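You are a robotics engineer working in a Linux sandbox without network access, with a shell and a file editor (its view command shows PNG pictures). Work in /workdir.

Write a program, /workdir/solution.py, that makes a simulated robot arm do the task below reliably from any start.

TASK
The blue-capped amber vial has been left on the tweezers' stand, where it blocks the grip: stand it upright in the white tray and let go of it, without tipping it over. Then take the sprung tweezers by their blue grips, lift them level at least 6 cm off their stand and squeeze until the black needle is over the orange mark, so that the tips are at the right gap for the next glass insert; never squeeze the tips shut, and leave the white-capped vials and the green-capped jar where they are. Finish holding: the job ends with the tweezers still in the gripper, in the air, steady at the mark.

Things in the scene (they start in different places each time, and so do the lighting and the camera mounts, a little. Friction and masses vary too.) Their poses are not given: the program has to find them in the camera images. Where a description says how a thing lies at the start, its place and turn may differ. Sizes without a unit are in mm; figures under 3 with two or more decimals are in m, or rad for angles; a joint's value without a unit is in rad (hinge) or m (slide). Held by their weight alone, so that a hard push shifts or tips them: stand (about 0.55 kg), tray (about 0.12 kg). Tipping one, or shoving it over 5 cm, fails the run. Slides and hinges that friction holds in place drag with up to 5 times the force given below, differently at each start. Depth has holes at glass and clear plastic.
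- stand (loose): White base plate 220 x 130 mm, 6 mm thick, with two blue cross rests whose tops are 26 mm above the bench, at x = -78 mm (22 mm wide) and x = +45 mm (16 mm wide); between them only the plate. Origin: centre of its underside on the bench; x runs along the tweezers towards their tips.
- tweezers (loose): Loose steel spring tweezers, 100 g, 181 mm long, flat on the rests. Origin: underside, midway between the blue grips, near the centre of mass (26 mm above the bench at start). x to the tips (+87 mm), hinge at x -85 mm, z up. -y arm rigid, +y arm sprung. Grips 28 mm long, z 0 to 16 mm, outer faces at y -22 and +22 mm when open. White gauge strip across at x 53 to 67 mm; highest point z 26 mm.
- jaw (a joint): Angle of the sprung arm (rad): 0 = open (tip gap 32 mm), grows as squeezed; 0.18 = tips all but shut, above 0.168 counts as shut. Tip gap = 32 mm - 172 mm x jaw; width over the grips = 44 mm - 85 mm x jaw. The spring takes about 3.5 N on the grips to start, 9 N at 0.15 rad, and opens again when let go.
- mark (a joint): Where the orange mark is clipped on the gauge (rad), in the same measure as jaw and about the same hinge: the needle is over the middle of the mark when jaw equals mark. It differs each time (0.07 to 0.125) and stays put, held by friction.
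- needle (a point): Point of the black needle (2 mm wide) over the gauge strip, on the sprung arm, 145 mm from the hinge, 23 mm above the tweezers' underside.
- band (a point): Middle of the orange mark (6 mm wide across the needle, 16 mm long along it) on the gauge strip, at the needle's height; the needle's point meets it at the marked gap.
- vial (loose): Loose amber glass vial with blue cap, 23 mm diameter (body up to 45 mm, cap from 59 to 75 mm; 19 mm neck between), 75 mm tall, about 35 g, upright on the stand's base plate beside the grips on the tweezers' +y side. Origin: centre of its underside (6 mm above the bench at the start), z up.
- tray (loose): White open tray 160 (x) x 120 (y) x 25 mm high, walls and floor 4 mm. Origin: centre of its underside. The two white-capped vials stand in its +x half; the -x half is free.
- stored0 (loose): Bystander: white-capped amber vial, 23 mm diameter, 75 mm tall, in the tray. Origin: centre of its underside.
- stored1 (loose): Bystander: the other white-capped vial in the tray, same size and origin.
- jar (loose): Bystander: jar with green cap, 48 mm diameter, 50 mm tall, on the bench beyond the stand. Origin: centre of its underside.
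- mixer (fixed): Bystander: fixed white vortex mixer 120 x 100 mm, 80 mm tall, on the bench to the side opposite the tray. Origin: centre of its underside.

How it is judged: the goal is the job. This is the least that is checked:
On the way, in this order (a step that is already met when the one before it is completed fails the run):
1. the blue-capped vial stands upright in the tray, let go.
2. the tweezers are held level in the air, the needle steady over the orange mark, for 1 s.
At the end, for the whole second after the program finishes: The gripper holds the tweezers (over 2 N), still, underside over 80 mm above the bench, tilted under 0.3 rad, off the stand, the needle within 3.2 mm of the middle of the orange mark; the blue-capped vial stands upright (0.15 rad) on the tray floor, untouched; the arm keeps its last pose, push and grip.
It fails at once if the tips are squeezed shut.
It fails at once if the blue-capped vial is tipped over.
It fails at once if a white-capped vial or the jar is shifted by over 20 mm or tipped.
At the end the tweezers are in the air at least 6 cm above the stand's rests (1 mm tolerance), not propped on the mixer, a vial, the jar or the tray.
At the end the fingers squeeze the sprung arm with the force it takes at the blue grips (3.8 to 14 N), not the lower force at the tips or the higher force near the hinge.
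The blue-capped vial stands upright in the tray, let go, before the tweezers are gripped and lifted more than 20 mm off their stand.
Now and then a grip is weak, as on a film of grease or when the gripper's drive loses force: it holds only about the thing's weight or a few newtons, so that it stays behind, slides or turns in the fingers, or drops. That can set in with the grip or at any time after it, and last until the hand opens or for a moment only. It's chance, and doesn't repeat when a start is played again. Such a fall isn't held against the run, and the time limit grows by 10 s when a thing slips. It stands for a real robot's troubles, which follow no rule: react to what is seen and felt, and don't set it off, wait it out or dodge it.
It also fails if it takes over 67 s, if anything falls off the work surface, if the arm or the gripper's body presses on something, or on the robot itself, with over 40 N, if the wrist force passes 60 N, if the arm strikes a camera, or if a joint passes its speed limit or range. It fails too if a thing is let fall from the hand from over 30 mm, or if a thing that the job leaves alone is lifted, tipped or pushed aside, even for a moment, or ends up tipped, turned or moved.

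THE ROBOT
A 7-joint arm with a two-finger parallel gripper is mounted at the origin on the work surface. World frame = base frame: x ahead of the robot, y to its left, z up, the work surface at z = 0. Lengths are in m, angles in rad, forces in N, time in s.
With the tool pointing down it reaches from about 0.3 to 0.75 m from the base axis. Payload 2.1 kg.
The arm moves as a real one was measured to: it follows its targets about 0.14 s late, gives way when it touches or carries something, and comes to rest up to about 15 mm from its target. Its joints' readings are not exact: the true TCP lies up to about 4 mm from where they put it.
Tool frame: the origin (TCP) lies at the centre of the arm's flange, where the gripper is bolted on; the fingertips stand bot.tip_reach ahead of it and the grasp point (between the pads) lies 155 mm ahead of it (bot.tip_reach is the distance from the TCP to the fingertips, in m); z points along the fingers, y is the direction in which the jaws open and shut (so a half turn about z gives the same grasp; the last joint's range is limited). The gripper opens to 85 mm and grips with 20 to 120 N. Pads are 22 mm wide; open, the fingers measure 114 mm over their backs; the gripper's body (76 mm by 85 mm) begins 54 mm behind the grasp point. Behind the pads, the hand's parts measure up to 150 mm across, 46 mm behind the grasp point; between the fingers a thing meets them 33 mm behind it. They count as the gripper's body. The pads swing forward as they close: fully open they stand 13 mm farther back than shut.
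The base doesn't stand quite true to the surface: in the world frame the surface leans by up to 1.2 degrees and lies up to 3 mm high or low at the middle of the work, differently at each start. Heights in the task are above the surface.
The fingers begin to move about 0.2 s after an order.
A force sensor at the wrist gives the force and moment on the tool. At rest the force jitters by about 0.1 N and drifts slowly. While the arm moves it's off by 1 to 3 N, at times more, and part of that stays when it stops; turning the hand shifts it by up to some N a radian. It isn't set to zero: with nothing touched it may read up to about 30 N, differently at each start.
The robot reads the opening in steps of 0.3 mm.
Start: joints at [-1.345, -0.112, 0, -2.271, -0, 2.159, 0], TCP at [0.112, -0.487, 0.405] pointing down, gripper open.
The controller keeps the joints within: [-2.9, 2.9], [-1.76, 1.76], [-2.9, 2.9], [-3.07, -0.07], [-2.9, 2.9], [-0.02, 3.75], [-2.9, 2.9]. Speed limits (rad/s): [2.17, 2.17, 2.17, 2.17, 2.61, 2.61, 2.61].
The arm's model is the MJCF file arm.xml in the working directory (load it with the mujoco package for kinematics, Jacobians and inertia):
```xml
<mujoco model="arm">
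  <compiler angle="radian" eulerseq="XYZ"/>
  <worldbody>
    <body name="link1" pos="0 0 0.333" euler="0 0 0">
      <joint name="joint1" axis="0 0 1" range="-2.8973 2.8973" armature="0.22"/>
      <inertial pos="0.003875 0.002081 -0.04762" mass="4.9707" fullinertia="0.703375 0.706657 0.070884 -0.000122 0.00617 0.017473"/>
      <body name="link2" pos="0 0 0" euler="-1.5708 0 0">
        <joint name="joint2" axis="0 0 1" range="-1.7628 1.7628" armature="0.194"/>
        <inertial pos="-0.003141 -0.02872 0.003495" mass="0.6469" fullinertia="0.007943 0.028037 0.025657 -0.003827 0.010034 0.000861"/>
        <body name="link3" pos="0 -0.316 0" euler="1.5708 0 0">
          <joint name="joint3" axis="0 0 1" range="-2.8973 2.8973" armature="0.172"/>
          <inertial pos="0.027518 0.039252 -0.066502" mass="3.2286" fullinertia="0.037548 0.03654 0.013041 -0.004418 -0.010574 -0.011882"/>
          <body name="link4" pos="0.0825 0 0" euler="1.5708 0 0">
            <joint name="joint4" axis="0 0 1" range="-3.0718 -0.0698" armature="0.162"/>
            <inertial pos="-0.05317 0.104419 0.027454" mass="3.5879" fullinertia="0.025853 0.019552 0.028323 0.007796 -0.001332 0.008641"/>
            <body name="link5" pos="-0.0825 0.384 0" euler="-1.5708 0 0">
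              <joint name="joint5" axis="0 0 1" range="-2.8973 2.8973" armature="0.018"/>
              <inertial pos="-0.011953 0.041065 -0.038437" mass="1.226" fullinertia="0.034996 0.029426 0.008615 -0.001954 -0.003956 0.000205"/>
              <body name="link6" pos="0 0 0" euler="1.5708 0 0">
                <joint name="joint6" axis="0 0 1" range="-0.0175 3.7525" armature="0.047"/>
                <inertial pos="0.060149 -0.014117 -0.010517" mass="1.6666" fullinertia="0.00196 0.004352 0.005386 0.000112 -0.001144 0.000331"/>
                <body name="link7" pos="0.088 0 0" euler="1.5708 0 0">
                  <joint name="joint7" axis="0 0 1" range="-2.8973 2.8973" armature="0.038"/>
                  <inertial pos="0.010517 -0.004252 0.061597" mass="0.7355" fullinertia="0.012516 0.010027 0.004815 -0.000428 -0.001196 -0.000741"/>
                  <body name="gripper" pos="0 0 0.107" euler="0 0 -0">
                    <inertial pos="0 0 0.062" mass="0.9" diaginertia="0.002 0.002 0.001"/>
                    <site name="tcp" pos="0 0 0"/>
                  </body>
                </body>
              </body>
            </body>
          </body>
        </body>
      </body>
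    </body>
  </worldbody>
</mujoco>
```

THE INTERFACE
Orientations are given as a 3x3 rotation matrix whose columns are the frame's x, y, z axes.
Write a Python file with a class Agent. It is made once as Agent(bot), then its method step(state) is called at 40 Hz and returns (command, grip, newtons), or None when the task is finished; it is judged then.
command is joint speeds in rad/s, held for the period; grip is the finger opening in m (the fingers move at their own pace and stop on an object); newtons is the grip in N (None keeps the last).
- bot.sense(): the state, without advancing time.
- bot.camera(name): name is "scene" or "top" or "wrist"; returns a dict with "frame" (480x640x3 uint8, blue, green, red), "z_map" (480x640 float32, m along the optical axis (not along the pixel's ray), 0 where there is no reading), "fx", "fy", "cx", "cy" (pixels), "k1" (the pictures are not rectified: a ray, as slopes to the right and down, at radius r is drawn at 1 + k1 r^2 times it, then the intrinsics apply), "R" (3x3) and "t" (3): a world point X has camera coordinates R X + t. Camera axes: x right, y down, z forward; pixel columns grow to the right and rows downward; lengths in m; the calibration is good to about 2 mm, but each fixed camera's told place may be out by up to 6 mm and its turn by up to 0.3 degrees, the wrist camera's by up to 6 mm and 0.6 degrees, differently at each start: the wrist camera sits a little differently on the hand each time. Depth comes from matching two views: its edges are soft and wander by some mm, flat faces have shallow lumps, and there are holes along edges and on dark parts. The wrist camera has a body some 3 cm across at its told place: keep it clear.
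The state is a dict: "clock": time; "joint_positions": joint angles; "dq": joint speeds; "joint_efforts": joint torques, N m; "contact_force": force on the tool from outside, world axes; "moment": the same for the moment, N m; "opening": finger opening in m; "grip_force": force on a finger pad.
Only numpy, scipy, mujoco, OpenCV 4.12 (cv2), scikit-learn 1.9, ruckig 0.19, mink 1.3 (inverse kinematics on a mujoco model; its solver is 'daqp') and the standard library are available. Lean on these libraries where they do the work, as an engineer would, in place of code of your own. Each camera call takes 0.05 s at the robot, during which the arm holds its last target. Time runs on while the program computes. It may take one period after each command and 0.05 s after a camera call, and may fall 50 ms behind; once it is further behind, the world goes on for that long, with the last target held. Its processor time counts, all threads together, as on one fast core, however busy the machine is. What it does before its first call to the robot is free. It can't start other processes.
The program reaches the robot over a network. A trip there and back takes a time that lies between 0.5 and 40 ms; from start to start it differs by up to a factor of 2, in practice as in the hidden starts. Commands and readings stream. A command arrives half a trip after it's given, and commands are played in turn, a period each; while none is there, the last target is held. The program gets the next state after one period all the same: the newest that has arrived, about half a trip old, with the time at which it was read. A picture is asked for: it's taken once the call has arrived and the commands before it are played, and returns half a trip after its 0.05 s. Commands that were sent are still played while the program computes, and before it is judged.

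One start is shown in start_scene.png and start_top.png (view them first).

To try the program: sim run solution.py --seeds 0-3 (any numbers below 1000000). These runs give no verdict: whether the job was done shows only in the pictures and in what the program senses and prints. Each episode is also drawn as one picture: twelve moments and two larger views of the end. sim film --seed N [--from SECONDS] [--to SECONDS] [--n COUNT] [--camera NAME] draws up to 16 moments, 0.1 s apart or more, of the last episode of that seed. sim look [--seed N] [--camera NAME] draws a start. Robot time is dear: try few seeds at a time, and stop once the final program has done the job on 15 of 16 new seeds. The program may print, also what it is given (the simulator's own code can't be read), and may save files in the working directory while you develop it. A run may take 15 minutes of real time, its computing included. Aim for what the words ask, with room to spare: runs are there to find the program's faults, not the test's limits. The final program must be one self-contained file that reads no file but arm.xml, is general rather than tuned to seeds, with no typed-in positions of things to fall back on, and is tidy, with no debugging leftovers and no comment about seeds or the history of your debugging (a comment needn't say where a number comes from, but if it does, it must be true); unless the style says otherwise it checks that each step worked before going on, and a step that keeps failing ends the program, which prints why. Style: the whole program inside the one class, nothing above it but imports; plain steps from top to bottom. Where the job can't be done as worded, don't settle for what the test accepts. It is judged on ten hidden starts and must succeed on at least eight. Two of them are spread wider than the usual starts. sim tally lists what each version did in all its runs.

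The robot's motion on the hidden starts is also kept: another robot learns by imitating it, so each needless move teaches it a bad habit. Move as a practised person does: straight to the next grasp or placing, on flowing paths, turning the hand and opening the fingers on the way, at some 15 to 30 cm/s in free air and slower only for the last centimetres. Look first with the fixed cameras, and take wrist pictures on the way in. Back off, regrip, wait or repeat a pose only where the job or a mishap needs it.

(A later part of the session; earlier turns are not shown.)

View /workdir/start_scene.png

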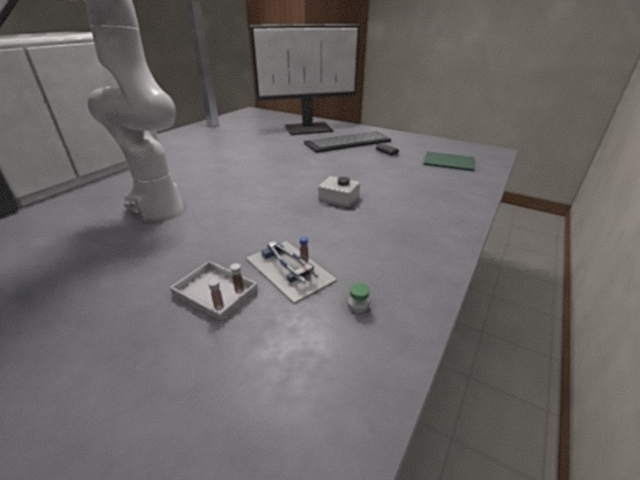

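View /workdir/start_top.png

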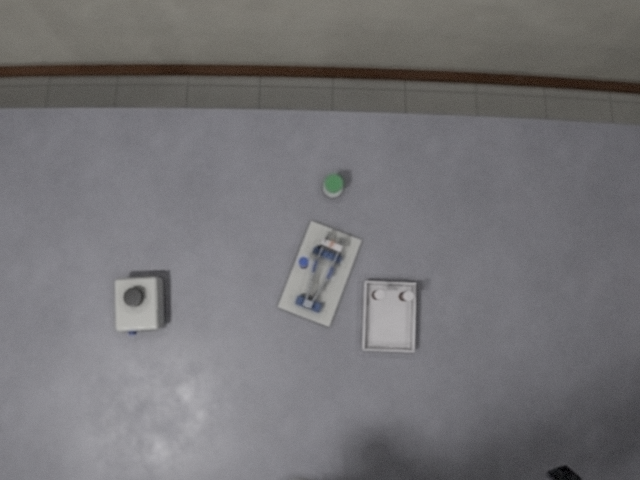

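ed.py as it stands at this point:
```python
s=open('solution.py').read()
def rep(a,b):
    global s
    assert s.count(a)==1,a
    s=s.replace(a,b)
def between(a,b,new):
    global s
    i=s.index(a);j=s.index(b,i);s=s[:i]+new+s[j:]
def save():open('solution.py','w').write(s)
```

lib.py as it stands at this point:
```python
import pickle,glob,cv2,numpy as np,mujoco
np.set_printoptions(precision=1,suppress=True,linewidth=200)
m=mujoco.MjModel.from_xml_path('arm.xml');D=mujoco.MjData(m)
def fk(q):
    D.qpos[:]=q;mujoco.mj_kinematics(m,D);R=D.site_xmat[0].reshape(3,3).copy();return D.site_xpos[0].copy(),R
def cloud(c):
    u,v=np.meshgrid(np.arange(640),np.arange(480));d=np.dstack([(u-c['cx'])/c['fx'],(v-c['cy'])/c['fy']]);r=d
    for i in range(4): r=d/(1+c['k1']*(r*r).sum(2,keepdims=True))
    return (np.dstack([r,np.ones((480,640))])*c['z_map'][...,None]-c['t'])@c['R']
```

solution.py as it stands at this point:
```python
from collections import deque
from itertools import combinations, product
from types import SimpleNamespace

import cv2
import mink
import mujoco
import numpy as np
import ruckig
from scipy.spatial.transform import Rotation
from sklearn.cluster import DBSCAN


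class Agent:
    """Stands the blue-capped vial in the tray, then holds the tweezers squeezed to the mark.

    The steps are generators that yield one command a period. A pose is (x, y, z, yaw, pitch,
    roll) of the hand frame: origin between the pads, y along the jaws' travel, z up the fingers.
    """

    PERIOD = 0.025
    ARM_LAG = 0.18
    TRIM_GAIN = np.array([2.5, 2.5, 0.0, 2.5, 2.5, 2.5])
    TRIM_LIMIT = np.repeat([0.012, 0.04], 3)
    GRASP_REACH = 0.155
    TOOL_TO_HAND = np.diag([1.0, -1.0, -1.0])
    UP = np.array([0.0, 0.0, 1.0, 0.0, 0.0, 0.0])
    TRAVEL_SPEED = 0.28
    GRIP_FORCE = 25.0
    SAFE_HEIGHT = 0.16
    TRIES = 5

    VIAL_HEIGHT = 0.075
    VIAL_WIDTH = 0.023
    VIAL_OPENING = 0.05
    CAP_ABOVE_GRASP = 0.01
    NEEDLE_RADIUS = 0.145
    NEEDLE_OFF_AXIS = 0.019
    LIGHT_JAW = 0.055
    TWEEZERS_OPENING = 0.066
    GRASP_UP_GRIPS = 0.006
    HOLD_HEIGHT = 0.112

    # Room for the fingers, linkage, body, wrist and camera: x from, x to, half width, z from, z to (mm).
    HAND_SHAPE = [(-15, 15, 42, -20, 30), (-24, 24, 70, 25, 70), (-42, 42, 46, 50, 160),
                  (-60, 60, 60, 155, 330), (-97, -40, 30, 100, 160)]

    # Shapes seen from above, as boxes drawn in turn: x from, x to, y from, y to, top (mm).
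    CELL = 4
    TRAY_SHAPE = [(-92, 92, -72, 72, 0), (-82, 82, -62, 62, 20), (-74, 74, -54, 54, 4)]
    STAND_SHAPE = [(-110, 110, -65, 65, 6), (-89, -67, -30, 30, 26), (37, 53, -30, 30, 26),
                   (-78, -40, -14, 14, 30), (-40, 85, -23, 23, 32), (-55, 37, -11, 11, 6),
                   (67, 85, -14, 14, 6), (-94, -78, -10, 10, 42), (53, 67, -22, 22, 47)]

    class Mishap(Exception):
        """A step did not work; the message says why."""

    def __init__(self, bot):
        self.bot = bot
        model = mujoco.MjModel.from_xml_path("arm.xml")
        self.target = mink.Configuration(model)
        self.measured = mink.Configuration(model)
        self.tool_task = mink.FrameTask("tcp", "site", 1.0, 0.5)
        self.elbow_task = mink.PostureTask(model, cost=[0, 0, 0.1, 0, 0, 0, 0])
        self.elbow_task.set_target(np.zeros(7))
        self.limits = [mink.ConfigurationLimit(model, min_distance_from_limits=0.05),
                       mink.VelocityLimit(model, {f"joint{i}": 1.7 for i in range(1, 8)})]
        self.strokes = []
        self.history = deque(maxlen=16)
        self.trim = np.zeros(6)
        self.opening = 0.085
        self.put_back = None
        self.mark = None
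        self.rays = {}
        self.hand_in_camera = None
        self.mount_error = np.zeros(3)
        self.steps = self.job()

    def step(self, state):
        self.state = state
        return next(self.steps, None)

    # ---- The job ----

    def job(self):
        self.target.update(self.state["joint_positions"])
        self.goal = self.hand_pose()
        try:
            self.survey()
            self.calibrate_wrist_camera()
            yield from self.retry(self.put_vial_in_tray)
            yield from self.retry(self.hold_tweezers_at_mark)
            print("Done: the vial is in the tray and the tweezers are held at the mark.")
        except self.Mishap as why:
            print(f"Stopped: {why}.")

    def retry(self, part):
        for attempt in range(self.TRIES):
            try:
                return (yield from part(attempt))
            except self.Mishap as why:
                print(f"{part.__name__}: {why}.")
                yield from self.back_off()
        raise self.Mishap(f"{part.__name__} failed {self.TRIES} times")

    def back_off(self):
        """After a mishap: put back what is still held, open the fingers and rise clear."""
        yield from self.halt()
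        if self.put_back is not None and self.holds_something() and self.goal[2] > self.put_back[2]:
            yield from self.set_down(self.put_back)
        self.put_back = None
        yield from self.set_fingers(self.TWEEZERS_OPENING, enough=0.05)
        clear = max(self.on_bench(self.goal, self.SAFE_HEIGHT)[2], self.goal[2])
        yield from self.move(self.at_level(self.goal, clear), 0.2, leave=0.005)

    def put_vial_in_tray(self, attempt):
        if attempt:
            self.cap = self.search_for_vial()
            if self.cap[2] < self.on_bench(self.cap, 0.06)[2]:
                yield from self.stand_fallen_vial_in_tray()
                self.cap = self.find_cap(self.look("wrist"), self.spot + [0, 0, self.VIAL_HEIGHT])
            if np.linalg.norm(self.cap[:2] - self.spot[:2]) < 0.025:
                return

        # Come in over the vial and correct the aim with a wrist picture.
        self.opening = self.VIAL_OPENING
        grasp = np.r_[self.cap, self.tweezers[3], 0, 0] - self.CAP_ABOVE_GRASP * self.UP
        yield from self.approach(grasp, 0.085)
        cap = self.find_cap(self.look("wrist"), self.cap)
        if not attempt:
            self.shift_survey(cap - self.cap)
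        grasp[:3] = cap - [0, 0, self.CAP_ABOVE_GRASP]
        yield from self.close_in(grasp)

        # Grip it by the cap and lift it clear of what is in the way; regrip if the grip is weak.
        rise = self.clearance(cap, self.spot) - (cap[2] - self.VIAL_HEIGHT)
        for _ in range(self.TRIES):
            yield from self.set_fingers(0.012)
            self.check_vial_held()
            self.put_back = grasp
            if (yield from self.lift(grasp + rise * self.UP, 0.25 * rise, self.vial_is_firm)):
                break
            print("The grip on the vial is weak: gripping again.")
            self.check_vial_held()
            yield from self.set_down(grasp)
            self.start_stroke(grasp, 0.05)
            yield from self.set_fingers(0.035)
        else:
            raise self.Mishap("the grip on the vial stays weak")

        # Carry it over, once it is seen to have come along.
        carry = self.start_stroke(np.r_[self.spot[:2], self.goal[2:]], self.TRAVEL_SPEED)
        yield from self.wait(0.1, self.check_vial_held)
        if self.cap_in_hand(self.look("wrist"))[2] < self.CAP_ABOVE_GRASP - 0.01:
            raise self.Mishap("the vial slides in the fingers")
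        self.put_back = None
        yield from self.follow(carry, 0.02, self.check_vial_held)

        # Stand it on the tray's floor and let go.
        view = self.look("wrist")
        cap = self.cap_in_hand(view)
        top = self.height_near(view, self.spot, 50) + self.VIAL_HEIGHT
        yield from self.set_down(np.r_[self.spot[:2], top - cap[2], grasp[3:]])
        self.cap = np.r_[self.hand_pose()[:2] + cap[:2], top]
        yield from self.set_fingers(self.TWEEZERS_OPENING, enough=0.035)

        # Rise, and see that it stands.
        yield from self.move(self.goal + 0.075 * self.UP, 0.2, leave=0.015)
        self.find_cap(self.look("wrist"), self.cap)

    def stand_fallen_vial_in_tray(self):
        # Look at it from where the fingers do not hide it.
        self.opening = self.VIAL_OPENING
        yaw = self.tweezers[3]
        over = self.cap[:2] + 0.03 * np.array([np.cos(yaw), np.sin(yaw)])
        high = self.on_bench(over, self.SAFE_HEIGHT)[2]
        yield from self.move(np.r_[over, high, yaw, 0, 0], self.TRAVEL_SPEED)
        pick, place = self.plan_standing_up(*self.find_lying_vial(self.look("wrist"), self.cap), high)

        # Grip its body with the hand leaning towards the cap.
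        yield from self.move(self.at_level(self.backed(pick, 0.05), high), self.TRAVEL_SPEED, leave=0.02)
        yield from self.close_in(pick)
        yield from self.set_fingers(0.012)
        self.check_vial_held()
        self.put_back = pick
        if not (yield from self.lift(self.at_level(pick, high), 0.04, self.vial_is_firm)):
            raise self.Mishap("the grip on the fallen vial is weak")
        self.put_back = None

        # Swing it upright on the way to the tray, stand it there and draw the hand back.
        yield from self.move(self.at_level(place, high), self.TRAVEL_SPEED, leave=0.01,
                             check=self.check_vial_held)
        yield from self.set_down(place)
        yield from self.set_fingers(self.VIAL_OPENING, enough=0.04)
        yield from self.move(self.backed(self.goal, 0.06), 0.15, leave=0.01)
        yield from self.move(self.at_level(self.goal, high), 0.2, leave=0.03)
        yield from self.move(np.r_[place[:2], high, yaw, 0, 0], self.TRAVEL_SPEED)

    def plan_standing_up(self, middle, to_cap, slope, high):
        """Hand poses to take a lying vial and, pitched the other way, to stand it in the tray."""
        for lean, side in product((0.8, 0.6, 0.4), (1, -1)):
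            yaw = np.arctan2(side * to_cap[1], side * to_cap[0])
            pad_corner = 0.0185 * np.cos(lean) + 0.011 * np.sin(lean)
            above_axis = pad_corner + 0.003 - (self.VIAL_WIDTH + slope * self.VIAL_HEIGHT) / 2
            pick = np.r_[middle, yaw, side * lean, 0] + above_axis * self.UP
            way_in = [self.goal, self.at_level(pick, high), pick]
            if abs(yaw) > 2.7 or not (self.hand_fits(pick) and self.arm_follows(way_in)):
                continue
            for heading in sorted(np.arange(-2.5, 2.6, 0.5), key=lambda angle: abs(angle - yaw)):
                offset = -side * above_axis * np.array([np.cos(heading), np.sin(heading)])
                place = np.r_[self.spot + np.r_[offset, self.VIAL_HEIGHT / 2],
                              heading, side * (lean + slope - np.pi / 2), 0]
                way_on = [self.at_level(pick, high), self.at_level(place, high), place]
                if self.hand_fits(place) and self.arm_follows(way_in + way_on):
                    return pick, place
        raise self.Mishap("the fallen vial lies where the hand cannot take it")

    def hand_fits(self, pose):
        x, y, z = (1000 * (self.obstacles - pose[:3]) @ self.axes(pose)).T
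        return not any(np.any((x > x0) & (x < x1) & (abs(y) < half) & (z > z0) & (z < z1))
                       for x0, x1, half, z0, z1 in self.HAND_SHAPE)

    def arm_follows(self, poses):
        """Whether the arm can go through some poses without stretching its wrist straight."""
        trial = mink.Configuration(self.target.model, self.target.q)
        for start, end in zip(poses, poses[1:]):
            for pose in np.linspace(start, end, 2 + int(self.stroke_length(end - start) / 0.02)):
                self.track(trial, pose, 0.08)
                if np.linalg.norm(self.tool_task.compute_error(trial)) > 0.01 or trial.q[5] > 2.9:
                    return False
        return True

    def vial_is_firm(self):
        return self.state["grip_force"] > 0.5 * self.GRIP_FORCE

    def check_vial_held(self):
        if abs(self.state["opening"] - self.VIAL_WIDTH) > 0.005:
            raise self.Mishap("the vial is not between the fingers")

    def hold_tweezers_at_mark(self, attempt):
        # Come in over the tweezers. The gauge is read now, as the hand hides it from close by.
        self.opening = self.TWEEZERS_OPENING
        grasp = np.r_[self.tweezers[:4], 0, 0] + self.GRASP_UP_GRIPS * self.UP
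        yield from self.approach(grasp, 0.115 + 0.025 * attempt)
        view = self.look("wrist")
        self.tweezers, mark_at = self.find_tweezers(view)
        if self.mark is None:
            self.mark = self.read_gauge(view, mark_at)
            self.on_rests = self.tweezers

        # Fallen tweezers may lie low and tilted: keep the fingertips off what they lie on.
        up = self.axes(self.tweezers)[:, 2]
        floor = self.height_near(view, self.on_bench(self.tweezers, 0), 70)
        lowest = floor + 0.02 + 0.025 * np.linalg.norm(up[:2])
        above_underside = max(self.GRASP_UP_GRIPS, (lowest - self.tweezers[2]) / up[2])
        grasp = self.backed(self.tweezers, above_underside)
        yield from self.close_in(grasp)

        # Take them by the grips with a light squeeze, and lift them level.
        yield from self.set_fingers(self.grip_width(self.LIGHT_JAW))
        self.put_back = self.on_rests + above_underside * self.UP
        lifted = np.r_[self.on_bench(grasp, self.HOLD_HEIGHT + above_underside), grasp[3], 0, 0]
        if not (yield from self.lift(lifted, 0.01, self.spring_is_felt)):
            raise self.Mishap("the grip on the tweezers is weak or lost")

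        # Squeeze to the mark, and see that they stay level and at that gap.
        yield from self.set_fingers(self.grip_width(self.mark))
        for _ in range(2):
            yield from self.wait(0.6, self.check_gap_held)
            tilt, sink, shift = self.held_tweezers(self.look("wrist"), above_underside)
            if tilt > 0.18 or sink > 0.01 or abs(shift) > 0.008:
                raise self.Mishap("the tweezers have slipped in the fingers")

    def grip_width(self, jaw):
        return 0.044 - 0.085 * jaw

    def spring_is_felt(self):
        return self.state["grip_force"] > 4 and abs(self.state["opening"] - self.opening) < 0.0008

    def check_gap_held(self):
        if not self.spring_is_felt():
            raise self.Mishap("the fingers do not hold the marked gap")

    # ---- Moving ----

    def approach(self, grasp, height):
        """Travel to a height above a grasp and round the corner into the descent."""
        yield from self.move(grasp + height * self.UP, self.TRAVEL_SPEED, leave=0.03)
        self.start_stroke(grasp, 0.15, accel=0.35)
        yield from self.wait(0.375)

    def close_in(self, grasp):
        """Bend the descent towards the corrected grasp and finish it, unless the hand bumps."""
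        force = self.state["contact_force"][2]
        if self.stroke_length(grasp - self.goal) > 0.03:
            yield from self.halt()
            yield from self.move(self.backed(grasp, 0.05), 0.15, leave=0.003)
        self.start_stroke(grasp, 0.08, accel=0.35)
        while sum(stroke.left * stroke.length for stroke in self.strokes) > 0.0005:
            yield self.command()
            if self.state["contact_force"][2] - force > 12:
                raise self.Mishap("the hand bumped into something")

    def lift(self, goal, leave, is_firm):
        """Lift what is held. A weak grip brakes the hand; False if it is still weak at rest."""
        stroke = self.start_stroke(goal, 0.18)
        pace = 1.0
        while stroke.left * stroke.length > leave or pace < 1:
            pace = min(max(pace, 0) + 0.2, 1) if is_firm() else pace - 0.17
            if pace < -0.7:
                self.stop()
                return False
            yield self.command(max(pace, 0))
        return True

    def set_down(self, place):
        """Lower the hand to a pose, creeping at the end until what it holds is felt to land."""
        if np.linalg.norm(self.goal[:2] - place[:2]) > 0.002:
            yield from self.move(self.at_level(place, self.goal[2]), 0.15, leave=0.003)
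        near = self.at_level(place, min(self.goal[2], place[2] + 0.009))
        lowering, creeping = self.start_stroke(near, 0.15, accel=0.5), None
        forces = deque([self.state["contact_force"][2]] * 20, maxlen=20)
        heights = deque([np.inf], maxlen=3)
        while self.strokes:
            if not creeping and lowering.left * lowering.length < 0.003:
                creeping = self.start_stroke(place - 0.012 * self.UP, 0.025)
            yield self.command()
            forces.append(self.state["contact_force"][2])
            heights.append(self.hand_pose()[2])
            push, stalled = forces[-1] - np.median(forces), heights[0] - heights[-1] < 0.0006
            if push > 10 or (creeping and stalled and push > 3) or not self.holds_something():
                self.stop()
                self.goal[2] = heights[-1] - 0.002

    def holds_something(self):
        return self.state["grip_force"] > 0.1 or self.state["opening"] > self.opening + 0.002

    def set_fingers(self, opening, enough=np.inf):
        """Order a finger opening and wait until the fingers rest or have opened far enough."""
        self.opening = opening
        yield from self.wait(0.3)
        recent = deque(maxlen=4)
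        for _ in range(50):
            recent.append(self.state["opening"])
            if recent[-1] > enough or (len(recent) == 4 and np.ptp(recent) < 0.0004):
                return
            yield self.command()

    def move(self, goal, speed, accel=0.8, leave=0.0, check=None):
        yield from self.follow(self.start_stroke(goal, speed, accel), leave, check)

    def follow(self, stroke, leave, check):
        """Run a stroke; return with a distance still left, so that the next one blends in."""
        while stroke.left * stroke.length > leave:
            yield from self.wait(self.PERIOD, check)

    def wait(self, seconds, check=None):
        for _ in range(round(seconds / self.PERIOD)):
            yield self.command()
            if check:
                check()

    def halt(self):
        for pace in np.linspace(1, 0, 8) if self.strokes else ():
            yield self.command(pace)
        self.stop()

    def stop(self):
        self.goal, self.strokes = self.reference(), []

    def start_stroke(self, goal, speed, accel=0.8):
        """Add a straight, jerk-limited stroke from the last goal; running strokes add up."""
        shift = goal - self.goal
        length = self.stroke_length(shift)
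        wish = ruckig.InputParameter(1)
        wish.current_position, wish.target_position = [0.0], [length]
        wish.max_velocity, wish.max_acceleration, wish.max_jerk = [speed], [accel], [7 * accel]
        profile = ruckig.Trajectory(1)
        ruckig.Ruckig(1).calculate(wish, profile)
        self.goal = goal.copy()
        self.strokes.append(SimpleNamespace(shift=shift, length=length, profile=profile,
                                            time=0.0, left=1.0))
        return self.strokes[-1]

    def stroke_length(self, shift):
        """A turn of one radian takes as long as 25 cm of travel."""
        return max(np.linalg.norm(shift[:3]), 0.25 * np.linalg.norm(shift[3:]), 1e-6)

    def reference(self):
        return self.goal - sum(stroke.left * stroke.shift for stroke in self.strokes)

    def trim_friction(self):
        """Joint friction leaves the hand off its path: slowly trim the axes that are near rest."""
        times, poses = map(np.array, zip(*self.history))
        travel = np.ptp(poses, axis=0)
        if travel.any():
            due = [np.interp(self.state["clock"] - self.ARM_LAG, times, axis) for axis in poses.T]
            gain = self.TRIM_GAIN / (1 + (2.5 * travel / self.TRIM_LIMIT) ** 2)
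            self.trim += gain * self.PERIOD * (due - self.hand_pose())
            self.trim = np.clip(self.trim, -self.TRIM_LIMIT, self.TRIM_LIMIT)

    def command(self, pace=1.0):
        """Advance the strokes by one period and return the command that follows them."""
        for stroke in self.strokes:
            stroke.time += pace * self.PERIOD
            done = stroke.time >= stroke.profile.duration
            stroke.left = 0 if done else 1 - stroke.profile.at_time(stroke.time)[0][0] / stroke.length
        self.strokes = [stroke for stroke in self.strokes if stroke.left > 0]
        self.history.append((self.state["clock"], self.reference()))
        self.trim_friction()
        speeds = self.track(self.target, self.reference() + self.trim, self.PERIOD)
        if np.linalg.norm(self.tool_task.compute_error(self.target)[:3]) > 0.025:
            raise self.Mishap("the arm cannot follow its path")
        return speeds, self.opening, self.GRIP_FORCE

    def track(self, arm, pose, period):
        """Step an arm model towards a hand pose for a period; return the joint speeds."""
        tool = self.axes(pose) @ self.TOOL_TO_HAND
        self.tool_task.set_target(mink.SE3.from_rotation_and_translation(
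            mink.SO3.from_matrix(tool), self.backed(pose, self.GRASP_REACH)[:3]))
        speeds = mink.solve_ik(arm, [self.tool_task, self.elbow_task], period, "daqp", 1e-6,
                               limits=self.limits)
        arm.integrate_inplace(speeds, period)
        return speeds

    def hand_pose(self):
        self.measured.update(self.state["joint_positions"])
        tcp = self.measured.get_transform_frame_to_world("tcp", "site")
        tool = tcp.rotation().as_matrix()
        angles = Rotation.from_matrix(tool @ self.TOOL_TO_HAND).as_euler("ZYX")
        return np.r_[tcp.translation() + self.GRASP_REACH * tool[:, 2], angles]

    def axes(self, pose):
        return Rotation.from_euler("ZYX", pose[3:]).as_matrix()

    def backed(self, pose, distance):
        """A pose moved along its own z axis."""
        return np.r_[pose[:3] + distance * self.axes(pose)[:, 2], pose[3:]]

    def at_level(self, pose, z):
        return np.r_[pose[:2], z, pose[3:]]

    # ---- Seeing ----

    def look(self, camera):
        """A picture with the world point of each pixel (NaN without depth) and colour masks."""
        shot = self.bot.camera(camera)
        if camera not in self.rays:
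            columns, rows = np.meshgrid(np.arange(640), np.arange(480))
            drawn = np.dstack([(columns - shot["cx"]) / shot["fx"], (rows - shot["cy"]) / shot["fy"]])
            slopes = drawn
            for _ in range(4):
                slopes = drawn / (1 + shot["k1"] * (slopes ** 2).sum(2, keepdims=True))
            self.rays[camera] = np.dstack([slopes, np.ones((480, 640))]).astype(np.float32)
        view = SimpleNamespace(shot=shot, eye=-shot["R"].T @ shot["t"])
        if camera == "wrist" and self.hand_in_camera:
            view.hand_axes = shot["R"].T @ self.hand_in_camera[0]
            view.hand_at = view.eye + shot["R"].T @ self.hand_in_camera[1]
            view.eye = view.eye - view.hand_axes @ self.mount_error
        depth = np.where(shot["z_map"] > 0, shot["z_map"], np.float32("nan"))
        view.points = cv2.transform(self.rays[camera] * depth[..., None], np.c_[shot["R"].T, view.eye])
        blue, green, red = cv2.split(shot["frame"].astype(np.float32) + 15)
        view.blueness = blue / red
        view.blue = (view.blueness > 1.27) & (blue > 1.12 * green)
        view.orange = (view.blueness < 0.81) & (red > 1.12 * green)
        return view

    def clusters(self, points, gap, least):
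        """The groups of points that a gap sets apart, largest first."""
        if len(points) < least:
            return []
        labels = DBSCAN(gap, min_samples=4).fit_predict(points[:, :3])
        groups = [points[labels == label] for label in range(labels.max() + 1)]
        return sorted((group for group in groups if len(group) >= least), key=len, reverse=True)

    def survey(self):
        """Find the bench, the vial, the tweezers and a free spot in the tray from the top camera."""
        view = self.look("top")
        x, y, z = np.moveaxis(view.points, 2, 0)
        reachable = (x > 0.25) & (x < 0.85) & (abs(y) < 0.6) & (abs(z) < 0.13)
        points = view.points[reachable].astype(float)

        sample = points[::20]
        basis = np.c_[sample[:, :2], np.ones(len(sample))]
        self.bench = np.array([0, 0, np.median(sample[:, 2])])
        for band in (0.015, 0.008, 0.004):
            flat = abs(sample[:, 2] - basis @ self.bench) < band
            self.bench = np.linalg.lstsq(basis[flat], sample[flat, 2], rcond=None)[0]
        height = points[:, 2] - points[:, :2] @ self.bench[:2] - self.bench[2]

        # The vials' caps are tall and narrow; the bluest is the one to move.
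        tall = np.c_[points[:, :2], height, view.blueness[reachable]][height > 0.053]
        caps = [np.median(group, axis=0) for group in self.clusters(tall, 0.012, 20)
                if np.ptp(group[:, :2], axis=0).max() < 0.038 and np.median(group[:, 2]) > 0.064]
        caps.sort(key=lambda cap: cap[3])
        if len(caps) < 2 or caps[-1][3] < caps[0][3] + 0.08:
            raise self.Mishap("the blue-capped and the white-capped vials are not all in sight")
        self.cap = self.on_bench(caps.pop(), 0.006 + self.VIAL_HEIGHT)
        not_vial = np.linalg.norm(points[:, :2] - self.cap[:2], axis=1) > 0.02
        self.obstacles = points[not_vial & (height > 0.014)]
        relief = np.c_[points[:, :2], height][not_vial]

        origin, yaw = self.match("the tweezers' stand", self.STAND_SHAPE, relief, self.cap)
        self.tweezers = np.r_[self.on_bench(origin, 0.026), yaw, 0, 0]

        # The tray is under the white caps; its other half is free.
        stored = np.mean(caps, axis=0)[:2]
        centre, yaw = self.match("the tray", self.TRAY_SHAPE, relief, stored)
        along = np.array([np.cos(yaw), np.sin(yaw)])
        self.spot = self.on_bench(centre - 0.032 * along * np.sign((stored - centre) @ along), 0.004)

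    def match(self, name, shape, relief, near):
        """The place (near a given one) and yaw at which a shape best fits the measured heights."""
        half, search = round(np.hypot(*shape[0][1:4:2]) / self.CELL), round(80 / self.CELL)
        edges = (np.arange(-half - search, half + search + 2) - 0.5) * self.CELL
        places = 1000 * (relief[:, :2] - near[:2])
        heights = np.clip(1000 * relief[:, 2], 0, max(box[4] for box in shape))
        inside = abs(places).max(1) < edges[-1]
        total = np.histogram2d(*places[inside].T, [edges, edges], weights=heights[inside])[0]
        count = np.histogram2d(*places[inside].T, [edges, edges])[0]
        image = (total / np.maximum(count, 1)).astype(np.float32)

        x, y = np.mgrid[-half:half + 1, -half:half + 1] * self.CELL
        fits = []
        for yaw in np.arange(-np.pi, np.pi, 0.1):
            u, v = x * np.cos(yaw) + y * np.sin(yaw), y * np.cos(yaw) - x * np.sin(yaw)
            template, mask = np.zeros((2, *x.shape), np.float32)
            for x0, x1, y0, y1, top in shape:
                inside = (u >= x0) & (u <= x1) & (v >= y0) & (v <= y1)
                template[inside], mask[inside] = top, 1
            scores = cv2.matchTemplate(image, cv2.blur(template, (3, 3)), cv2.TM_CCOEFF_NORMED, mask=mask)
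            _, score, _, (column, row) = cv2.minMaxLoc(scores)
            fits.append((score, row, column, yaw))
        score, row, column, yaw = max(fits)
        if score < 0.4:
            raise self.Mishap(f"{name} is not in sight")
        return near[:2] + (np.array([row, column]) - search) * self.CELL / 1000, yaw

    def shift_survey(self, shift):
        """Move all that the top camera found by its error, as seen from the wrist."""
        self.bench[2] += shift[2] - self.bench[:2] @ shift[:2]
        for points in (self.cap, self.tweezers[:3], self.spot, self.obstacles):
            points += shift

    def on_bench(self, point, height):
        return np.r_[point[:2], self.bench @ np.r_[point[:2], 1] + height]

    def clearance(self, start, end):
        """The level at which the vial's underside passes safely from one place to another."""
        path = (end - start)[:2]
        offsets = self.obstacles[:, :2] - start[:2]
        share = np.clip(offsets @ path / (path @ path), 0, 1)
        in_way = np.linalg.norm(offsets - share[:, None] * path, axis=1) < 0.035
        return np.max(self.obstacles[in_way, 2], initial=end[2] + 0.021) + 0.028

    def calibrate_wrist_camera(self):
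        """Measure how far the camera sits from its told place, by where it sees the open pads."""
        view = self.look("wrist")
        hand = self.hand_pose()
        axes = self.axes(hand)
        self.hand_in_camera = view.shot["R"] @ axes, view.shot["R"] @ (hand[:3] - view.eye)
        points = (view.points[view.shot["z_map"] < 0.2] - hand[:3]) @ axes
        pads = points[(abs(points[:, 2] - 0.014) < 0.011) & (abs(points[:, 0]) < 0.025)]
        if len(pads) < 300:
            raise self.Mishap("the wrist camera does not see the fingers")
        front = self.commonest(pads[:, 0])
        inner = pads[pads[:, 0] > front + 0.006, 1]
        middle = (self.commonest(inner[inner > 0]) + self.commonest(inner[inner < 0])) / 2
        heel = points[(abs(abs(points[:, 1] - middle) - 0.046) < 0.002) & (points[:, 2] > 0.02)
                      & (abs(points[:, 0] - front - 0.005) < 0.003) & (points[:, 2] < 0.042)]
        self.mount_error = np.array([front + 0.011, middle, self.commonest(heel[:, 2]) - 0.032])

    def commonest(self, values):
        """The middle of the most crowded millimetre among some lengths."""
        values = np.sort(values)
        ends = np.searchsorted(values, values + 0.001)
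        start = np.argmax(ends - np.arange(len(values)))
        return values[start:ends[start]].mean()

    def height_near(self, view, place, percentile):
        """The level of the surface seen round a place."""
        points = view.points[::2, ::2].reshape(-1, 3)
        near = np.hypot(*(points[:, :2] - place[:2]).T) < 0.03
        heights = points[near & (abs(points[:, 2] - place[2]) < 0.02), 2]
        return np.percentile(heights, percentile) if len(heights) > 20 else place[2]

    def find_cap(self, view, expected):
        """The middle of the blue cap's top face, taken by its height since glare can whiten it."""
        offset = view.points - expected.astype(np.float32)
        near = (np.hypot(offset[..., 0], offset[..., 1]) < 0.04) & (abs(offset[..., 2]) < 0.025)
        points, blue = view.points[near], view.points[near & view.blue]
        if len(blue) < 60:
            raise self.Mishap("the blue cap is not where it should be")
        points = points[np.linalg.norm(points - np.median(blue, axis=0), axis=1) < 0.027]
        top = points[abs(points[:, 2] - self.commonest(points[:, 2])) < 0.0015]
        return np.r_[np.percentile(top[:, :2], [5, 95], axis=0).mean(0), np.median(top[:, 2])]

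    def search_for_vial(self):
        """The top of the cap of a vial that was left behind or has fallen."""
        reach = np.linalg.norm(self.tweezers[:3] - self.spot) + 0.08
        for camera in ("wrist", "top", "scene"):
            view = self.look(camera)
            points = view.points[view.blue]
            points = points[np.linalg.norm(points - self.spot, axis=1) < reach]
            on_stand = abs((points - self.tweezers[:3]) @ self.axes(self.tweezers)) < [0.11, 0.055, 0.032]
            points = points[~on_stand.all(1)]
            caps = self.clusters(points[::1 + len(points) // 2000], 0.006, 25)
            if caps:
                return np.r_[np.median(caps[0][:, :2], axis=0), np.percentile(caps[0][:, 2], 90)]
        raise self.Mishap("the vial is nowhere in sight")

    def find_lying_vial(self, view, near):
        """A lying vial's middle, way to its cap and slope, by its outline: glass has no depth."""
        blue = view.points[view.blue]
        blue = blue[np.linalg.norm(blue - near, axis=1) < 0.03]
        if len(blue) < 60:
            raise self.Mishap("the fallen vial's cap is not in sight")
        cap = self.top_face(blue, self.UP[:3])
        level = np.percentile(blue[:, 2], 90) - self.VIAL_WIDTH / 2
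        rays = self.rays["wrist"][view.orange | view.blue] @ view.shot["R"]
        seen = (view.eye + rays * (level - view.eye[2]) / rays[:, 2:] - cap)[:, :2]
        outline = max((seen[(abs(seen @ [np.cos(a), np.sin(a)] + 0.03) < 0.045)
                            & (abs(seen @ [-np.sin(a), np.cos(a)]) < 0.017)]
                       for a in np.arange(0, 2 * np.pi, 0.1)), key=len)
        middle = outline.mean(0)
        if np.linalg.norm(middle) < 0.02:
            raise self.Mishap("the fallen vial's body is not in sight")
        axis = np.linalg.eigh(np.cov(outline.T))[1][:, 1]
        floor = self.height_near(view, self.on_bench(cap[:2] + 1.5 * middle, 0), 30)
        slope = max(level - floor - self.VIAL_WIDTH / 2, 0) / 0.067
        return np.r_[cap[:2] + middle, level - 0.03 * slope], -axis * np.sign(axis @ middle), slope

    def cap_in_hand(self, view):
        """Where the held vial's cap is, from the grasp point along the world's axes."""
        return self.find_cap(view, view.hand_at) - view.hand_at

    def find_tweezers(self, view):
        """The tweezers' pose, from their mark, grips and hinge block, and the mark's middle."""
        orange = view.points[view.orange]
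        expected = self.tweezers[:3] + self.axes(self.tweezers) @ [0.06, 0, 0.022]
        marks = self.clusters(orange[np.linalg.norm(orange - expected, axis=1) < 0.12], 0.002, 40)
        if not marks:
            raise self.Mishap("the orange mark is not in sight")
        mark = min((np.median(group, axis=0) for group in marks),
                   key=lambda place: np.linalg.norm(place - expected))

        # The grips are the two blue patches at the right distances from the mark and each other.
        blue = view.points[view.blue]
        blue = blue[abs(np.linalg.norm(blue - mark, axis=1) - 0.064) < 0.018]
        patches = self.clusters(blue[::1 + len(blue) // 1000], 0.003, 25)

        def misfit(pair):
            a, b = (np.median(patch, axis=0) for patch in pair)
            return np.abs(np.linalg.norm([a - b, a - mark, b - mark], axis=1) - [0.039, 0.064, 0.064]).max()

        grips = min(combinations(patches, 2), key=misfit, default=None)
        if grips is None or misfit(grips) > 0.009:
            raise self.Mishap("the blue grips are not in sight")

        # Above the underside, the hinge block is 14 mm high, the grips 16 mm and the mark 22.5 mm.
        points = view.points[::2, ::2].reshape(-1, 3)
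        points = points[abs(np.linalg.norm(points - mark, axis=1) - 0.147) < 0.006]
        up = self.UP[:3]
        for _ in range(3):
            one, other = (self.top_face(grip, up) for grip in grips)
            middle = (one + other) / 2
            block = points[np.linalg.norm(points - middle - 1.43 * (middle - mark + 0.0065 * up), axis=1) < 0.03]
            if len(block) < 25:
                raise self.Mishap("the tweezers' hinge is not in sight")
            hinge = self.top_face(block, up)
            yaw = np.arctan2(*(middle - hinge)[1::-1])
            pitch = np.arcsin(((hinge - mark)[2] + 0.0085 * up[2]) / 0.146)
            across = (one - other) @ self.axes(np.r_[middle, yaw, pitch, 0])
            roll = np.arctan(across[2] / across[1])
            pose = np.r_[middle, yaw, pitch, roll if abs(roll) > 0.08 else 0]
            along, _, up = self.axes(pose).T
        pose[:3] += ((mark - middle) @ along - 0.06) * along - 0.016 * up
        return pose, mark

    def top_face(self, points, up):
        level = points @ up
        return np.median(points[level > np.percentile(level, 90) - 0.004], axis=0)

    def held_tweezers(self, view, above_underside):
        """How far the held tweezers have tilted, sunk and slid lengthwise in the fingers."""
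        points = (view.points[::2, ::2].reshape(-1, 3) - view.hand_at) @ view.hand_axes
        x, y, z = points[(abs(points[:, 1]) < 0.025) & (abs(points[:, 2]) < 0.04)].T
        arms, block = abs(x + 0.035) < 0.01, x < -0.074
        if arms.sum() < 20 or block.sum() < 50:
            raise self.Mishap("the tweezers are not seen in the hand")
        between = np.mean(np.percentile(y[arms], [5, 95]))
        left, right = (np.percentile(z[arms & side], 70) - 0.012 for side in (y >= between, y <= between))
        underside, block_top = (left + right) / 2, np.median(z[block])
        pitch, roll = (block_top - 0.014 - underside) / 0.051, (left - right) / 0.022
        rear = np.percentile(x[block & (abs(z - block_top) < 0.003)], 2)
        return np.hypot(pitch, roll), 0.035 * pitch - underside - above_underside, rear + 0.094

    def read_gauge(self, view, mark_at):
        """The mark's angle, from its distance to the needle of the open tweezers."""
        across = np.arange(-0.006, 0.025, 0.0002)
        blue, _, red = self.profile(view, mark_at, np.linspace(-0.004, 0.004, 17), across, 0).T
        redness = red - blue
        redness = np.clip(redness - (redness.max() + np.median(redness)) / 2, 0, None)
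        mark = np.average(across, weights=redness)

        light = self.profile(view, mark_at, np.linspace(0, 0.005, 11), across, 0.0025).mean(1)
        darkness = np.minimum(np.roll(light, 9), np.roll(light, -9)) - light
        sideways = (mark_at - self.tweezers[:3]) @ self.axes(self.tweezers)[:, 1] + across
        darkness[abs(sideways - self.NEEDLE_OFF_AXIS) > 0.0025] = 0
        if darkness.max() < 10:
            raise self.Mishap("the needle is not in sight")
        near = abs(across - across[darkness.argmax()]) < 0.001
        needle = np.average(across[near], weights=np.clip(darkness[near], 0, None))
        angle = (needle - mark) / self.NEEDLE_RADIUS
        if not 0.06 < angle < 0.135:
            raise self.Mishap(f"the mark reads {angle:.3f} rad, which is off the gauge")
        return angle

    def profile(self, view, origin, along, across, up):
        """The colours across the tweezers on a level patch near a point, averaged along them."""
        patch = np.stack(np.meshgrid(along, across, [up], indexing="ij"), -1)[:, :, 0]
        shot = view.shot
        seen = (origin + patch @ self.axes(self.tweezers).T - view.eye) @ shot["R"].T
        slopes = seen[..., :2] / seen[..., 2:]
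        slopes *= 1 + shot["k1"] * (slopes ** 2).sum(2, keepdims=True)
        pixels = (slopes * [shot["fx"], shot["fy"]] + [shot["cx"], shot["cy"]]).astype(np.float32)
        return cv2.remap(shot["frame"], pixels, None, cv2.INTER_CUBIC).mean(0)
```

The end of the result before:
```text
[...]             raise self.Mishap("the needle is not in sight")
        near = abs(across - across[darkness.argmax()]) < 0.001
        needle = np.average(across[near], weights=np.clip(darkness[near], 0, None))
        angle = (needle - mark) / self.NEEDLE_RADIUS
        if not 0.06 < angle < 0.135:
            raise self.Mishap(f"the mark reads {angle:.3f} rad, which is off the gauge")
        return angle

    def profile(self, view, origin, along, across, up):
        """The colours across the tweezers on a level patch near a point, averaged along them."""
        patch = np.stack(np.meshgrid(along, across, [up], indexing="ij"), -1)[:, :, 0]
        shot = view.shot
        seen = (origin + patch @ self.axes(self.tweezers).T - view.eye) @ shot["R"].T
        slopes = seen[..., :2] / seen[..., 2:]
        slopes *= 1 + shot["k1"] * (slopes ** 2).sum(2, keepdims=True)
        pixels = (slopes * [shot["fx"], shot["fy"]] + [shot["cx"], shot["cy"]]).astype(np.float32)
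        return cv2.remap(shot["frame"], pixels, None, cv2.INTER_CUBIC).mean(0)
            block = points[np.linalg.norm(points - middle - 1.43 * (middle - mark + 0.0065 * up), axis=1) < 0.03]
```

```bash
cd /workdir; python - <<'E'
from ed import *
between("        for lean, side in product(","            way_in =",'''        for from_foot, lean, side in product((0.038, 0.027), (0.8, 0.6), (1, -1)):
            yaw = np.arctan2(side * to_cap[1], side * to_cap[0])
            on_axis = middle + (from_foot - self.VIAL_HEIGHT / 2) * np.r_[to_cap, slope]
            pad_corner = 0.0185 * np.cos(lean) + 0.011 * np.sin(lean)
            above_axis = pad_corner + 0.003 - self.VIAL_WIDTH / 2 - slope * from_foot
            pick = np.r_[on_axis, yaw, side * lean, 0] + above_axis * self.UP
''')
between("                place = np.r_[self.spot + np.r_[offset","                way_on","                place = np.r_[self.spot + np.r_[offset, from_foot], heading, side * (lean + slope - np.pi / 2), 0]\n")
rep("score < 0.4","score < 0.35")
rep("self.follow(carry, 0.02,","self.follow(carry, 0.035,")
rep("0.075 * self.UP, 0.2, leave=0.015","0.075 * self.UP, 0.2, leave=0.025")
rep("            block = points[np.linalg.norm(points - middle - 1.43 * (middle - mark + 0.0065 * up), axis=1) < 0.03]\n","            guess = middle + 1.43 * (middle - mark + 0.0065 * up)\n            block = points[np.linalg.norm(points - guess, axis=1) < 0.03]\n")
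save()
E
cat > g5.py <<'E'
from lib import *
import solution,time
class B:
    def camera(s,n):return s.c
log,p=pickle.load(open('d/run_1799219710_23052.pk','rb'));b=B();a=solution.Agent(b);a.state=log[0][0];b.c=p[0];a.survey();b.c=p[1];a.calibrate_wrist_camera();b.c=p[2];a.shift_survey(a.find_cap(a.look('wrist'),a.cap)-a.cap)
b.c=p[-2];c=a.search_for_vial();r=a.find_lying_vial(a.look('wrist'),c)
a.state=log[-1][0];a.goal=a.hand_pose();a.target.update(a.state['joint_positions'])
f=a.hand_fits
def g(p):
    x,y,z=(1000*(a.obstacles-p[:3])@a.axes(p)).T;print(p*1000,[int(np.sum((x>x0)&(x<x1)&(abs(y)<h)&(z>z0)&(z<z1))) for x0,x1,h,z0,z1 in a.HAND_SHAPE]);return f(p)
a.hand_fits=g
try:print(a.plan_standing_up(*r,.16))
except Exception as e:print(e)
src=open('solution.py').read().replace("        caps.sort(","        G.append([(np.ptp(g[:,:2],axis=0).max()*1000,np.median(g[:,2])*1000,len(g),np.median(g[:,3])) for g in self.clusters(tall,.012,20)])\n        caps.sort(");ns={'G':[]};exec(src,ns)
for f in sorted(glob.glob('d/run*')):
    log,p=pickle.load(open(f,'rb'));b.c=p[0];ns['Agent'](b).survey()
A=np.array(sum(ns['G'],[]));np.set_printoptions(precision=2);k=A[:,0]<38
print([sum(g[0]<38 and g[1]>64 for g in G) for G in ns['G']]);print(A[k&(A[:,1]>64)].min(0),A[k&(A[:,1]>64)].max(0),A[k&(A[:,1]<=64)],A[~k].min(0));print(np.sort(A[k,3]))
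E
python g5.py
```

```text
[ 547.   165.4   21.4 1875.5  800.     0. ] [0, 2, 0, 0, 0]
[  547.    165.4    21.4 -1266.1  -800.      0. ] [0, 2, 0, 0, 0]
[ 547.   165.4   22.1 1875.5  600.     0. ] [0, 2, 0, 0, 0]
[  547.    165.4    22.1 -1266.1  -600.      0. ] [0, 2, 0, 0, 0]
[ 550.3  154.9   21.4 1875.5  800.     0. ] [0, 0, 0, 0, 0]
[ 533.6  255.2   28.1 2000.  -770.8    0. ] [0, 41, 0, 0, 0]
[ 527.6  254.1   28.1 1500.  -770.8    0. ] [0, 0, 0, 0, 0]
(array([0.6, 0.2, 0. , 1.9, 0.8, 0. ]), array([ 0.5,  0.3,  0. ,  1.5, -0.8,  0. ]))
[np.int64(3), np.int64(3), np.int64(3), np.int64(3), np.int64(3), np.int64(3), np.int64(3), np.int64(3), np.int64(3), np.int64(3), np.int64(3), np.int64(3), np.int64(3), np.int64(3), np.int64(3), np.int64(3), np.int64(3), np.int64(3), np.int64(3), np.int64(3), np.int64(3), np.int64(3), np.int64(3), np.int64(3), np.int64(3), np.int64(3), np.int64(3), np.int64(3), np.int64(3), np.int64(3), np.int64(3), np.int64(3), np.int64(3), np.int64(3), np.int64(3), np.int64(3), np.int64(3), np.int64(3), np.int64(3)]
[19.13 72.08 51.    0.96] [35.11 79.41 94.    1.63] [[35.33 53.65 34.    1.07]
 [28.76 53.75 26.    1.08]
 [28.9  54.01 26.    1.1 ]
 [31.55 53.96 31.    1.06]
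 [29.58 53.58 23.    1.09]
 [31.09 54.18 32.    1.08]
 [27.9  54.35 26.    1.07]
 [31.49 53.98 23.    1.06]
 [25.96 53.62 24.    1.08]
 [33.21 54.48 35.    1.08]
 [29.53 53.8  22.    1.11]
 [33.21 54.48 35.    1.08]
 [32.82 53.71 31.    1.07]
 [24.85 54.32 21.    1.08]
 [32.82 53.71 31.    1.07]
 [32.82 53.71 31.    1.07]] [ 114.29   59.45 1829.      0.97]
[0.96 0.96 0.97 0.97 0.97 0.97 0.97 0.98 0.98 0.98 0.98 0.98 0.98 0.98 0.98 0.98 0.98 0.98 0.99 0.99 0.99 0.99 0.99 0.99 0.99 0.99 0.99 0.99 0.99 0.99 0.99 0.99 0.99 0.99 0.99 0.99 0.99 0.99 0.99
 0.99 0.99 0.99 0.99 0.99 0.99 0.99 0.99 1.   1.   1.   1.   1.   1.   1.   1.   1.   1.   1.   1.   1.   1.   1.   1.   1.   1.   1.   1.   1.   1.   1.   1.   1.   1.   1.   1.   1.   1.01 1.01
 1.06 1.06 1.07 1.07 1.07 1.07 1.07 1.08 1.08 1.08 1.08 1.08 1.08 1.09 1.1  1.11 1.29 1.34 1.35 1.37 1.37 1.37 1.37 1.37 1.39 1.39 1.39 1.4  1.4  1.41 1.41 1.41 1.41 1.41 1.43 1.45 1.45 1.45 1.45
 1.45 1.46 1.46 1.48 1.48 1.49 1.5  1.51 1.52 1.53 1.54 1.54 1.56 1.58 1.58 1.63]
```

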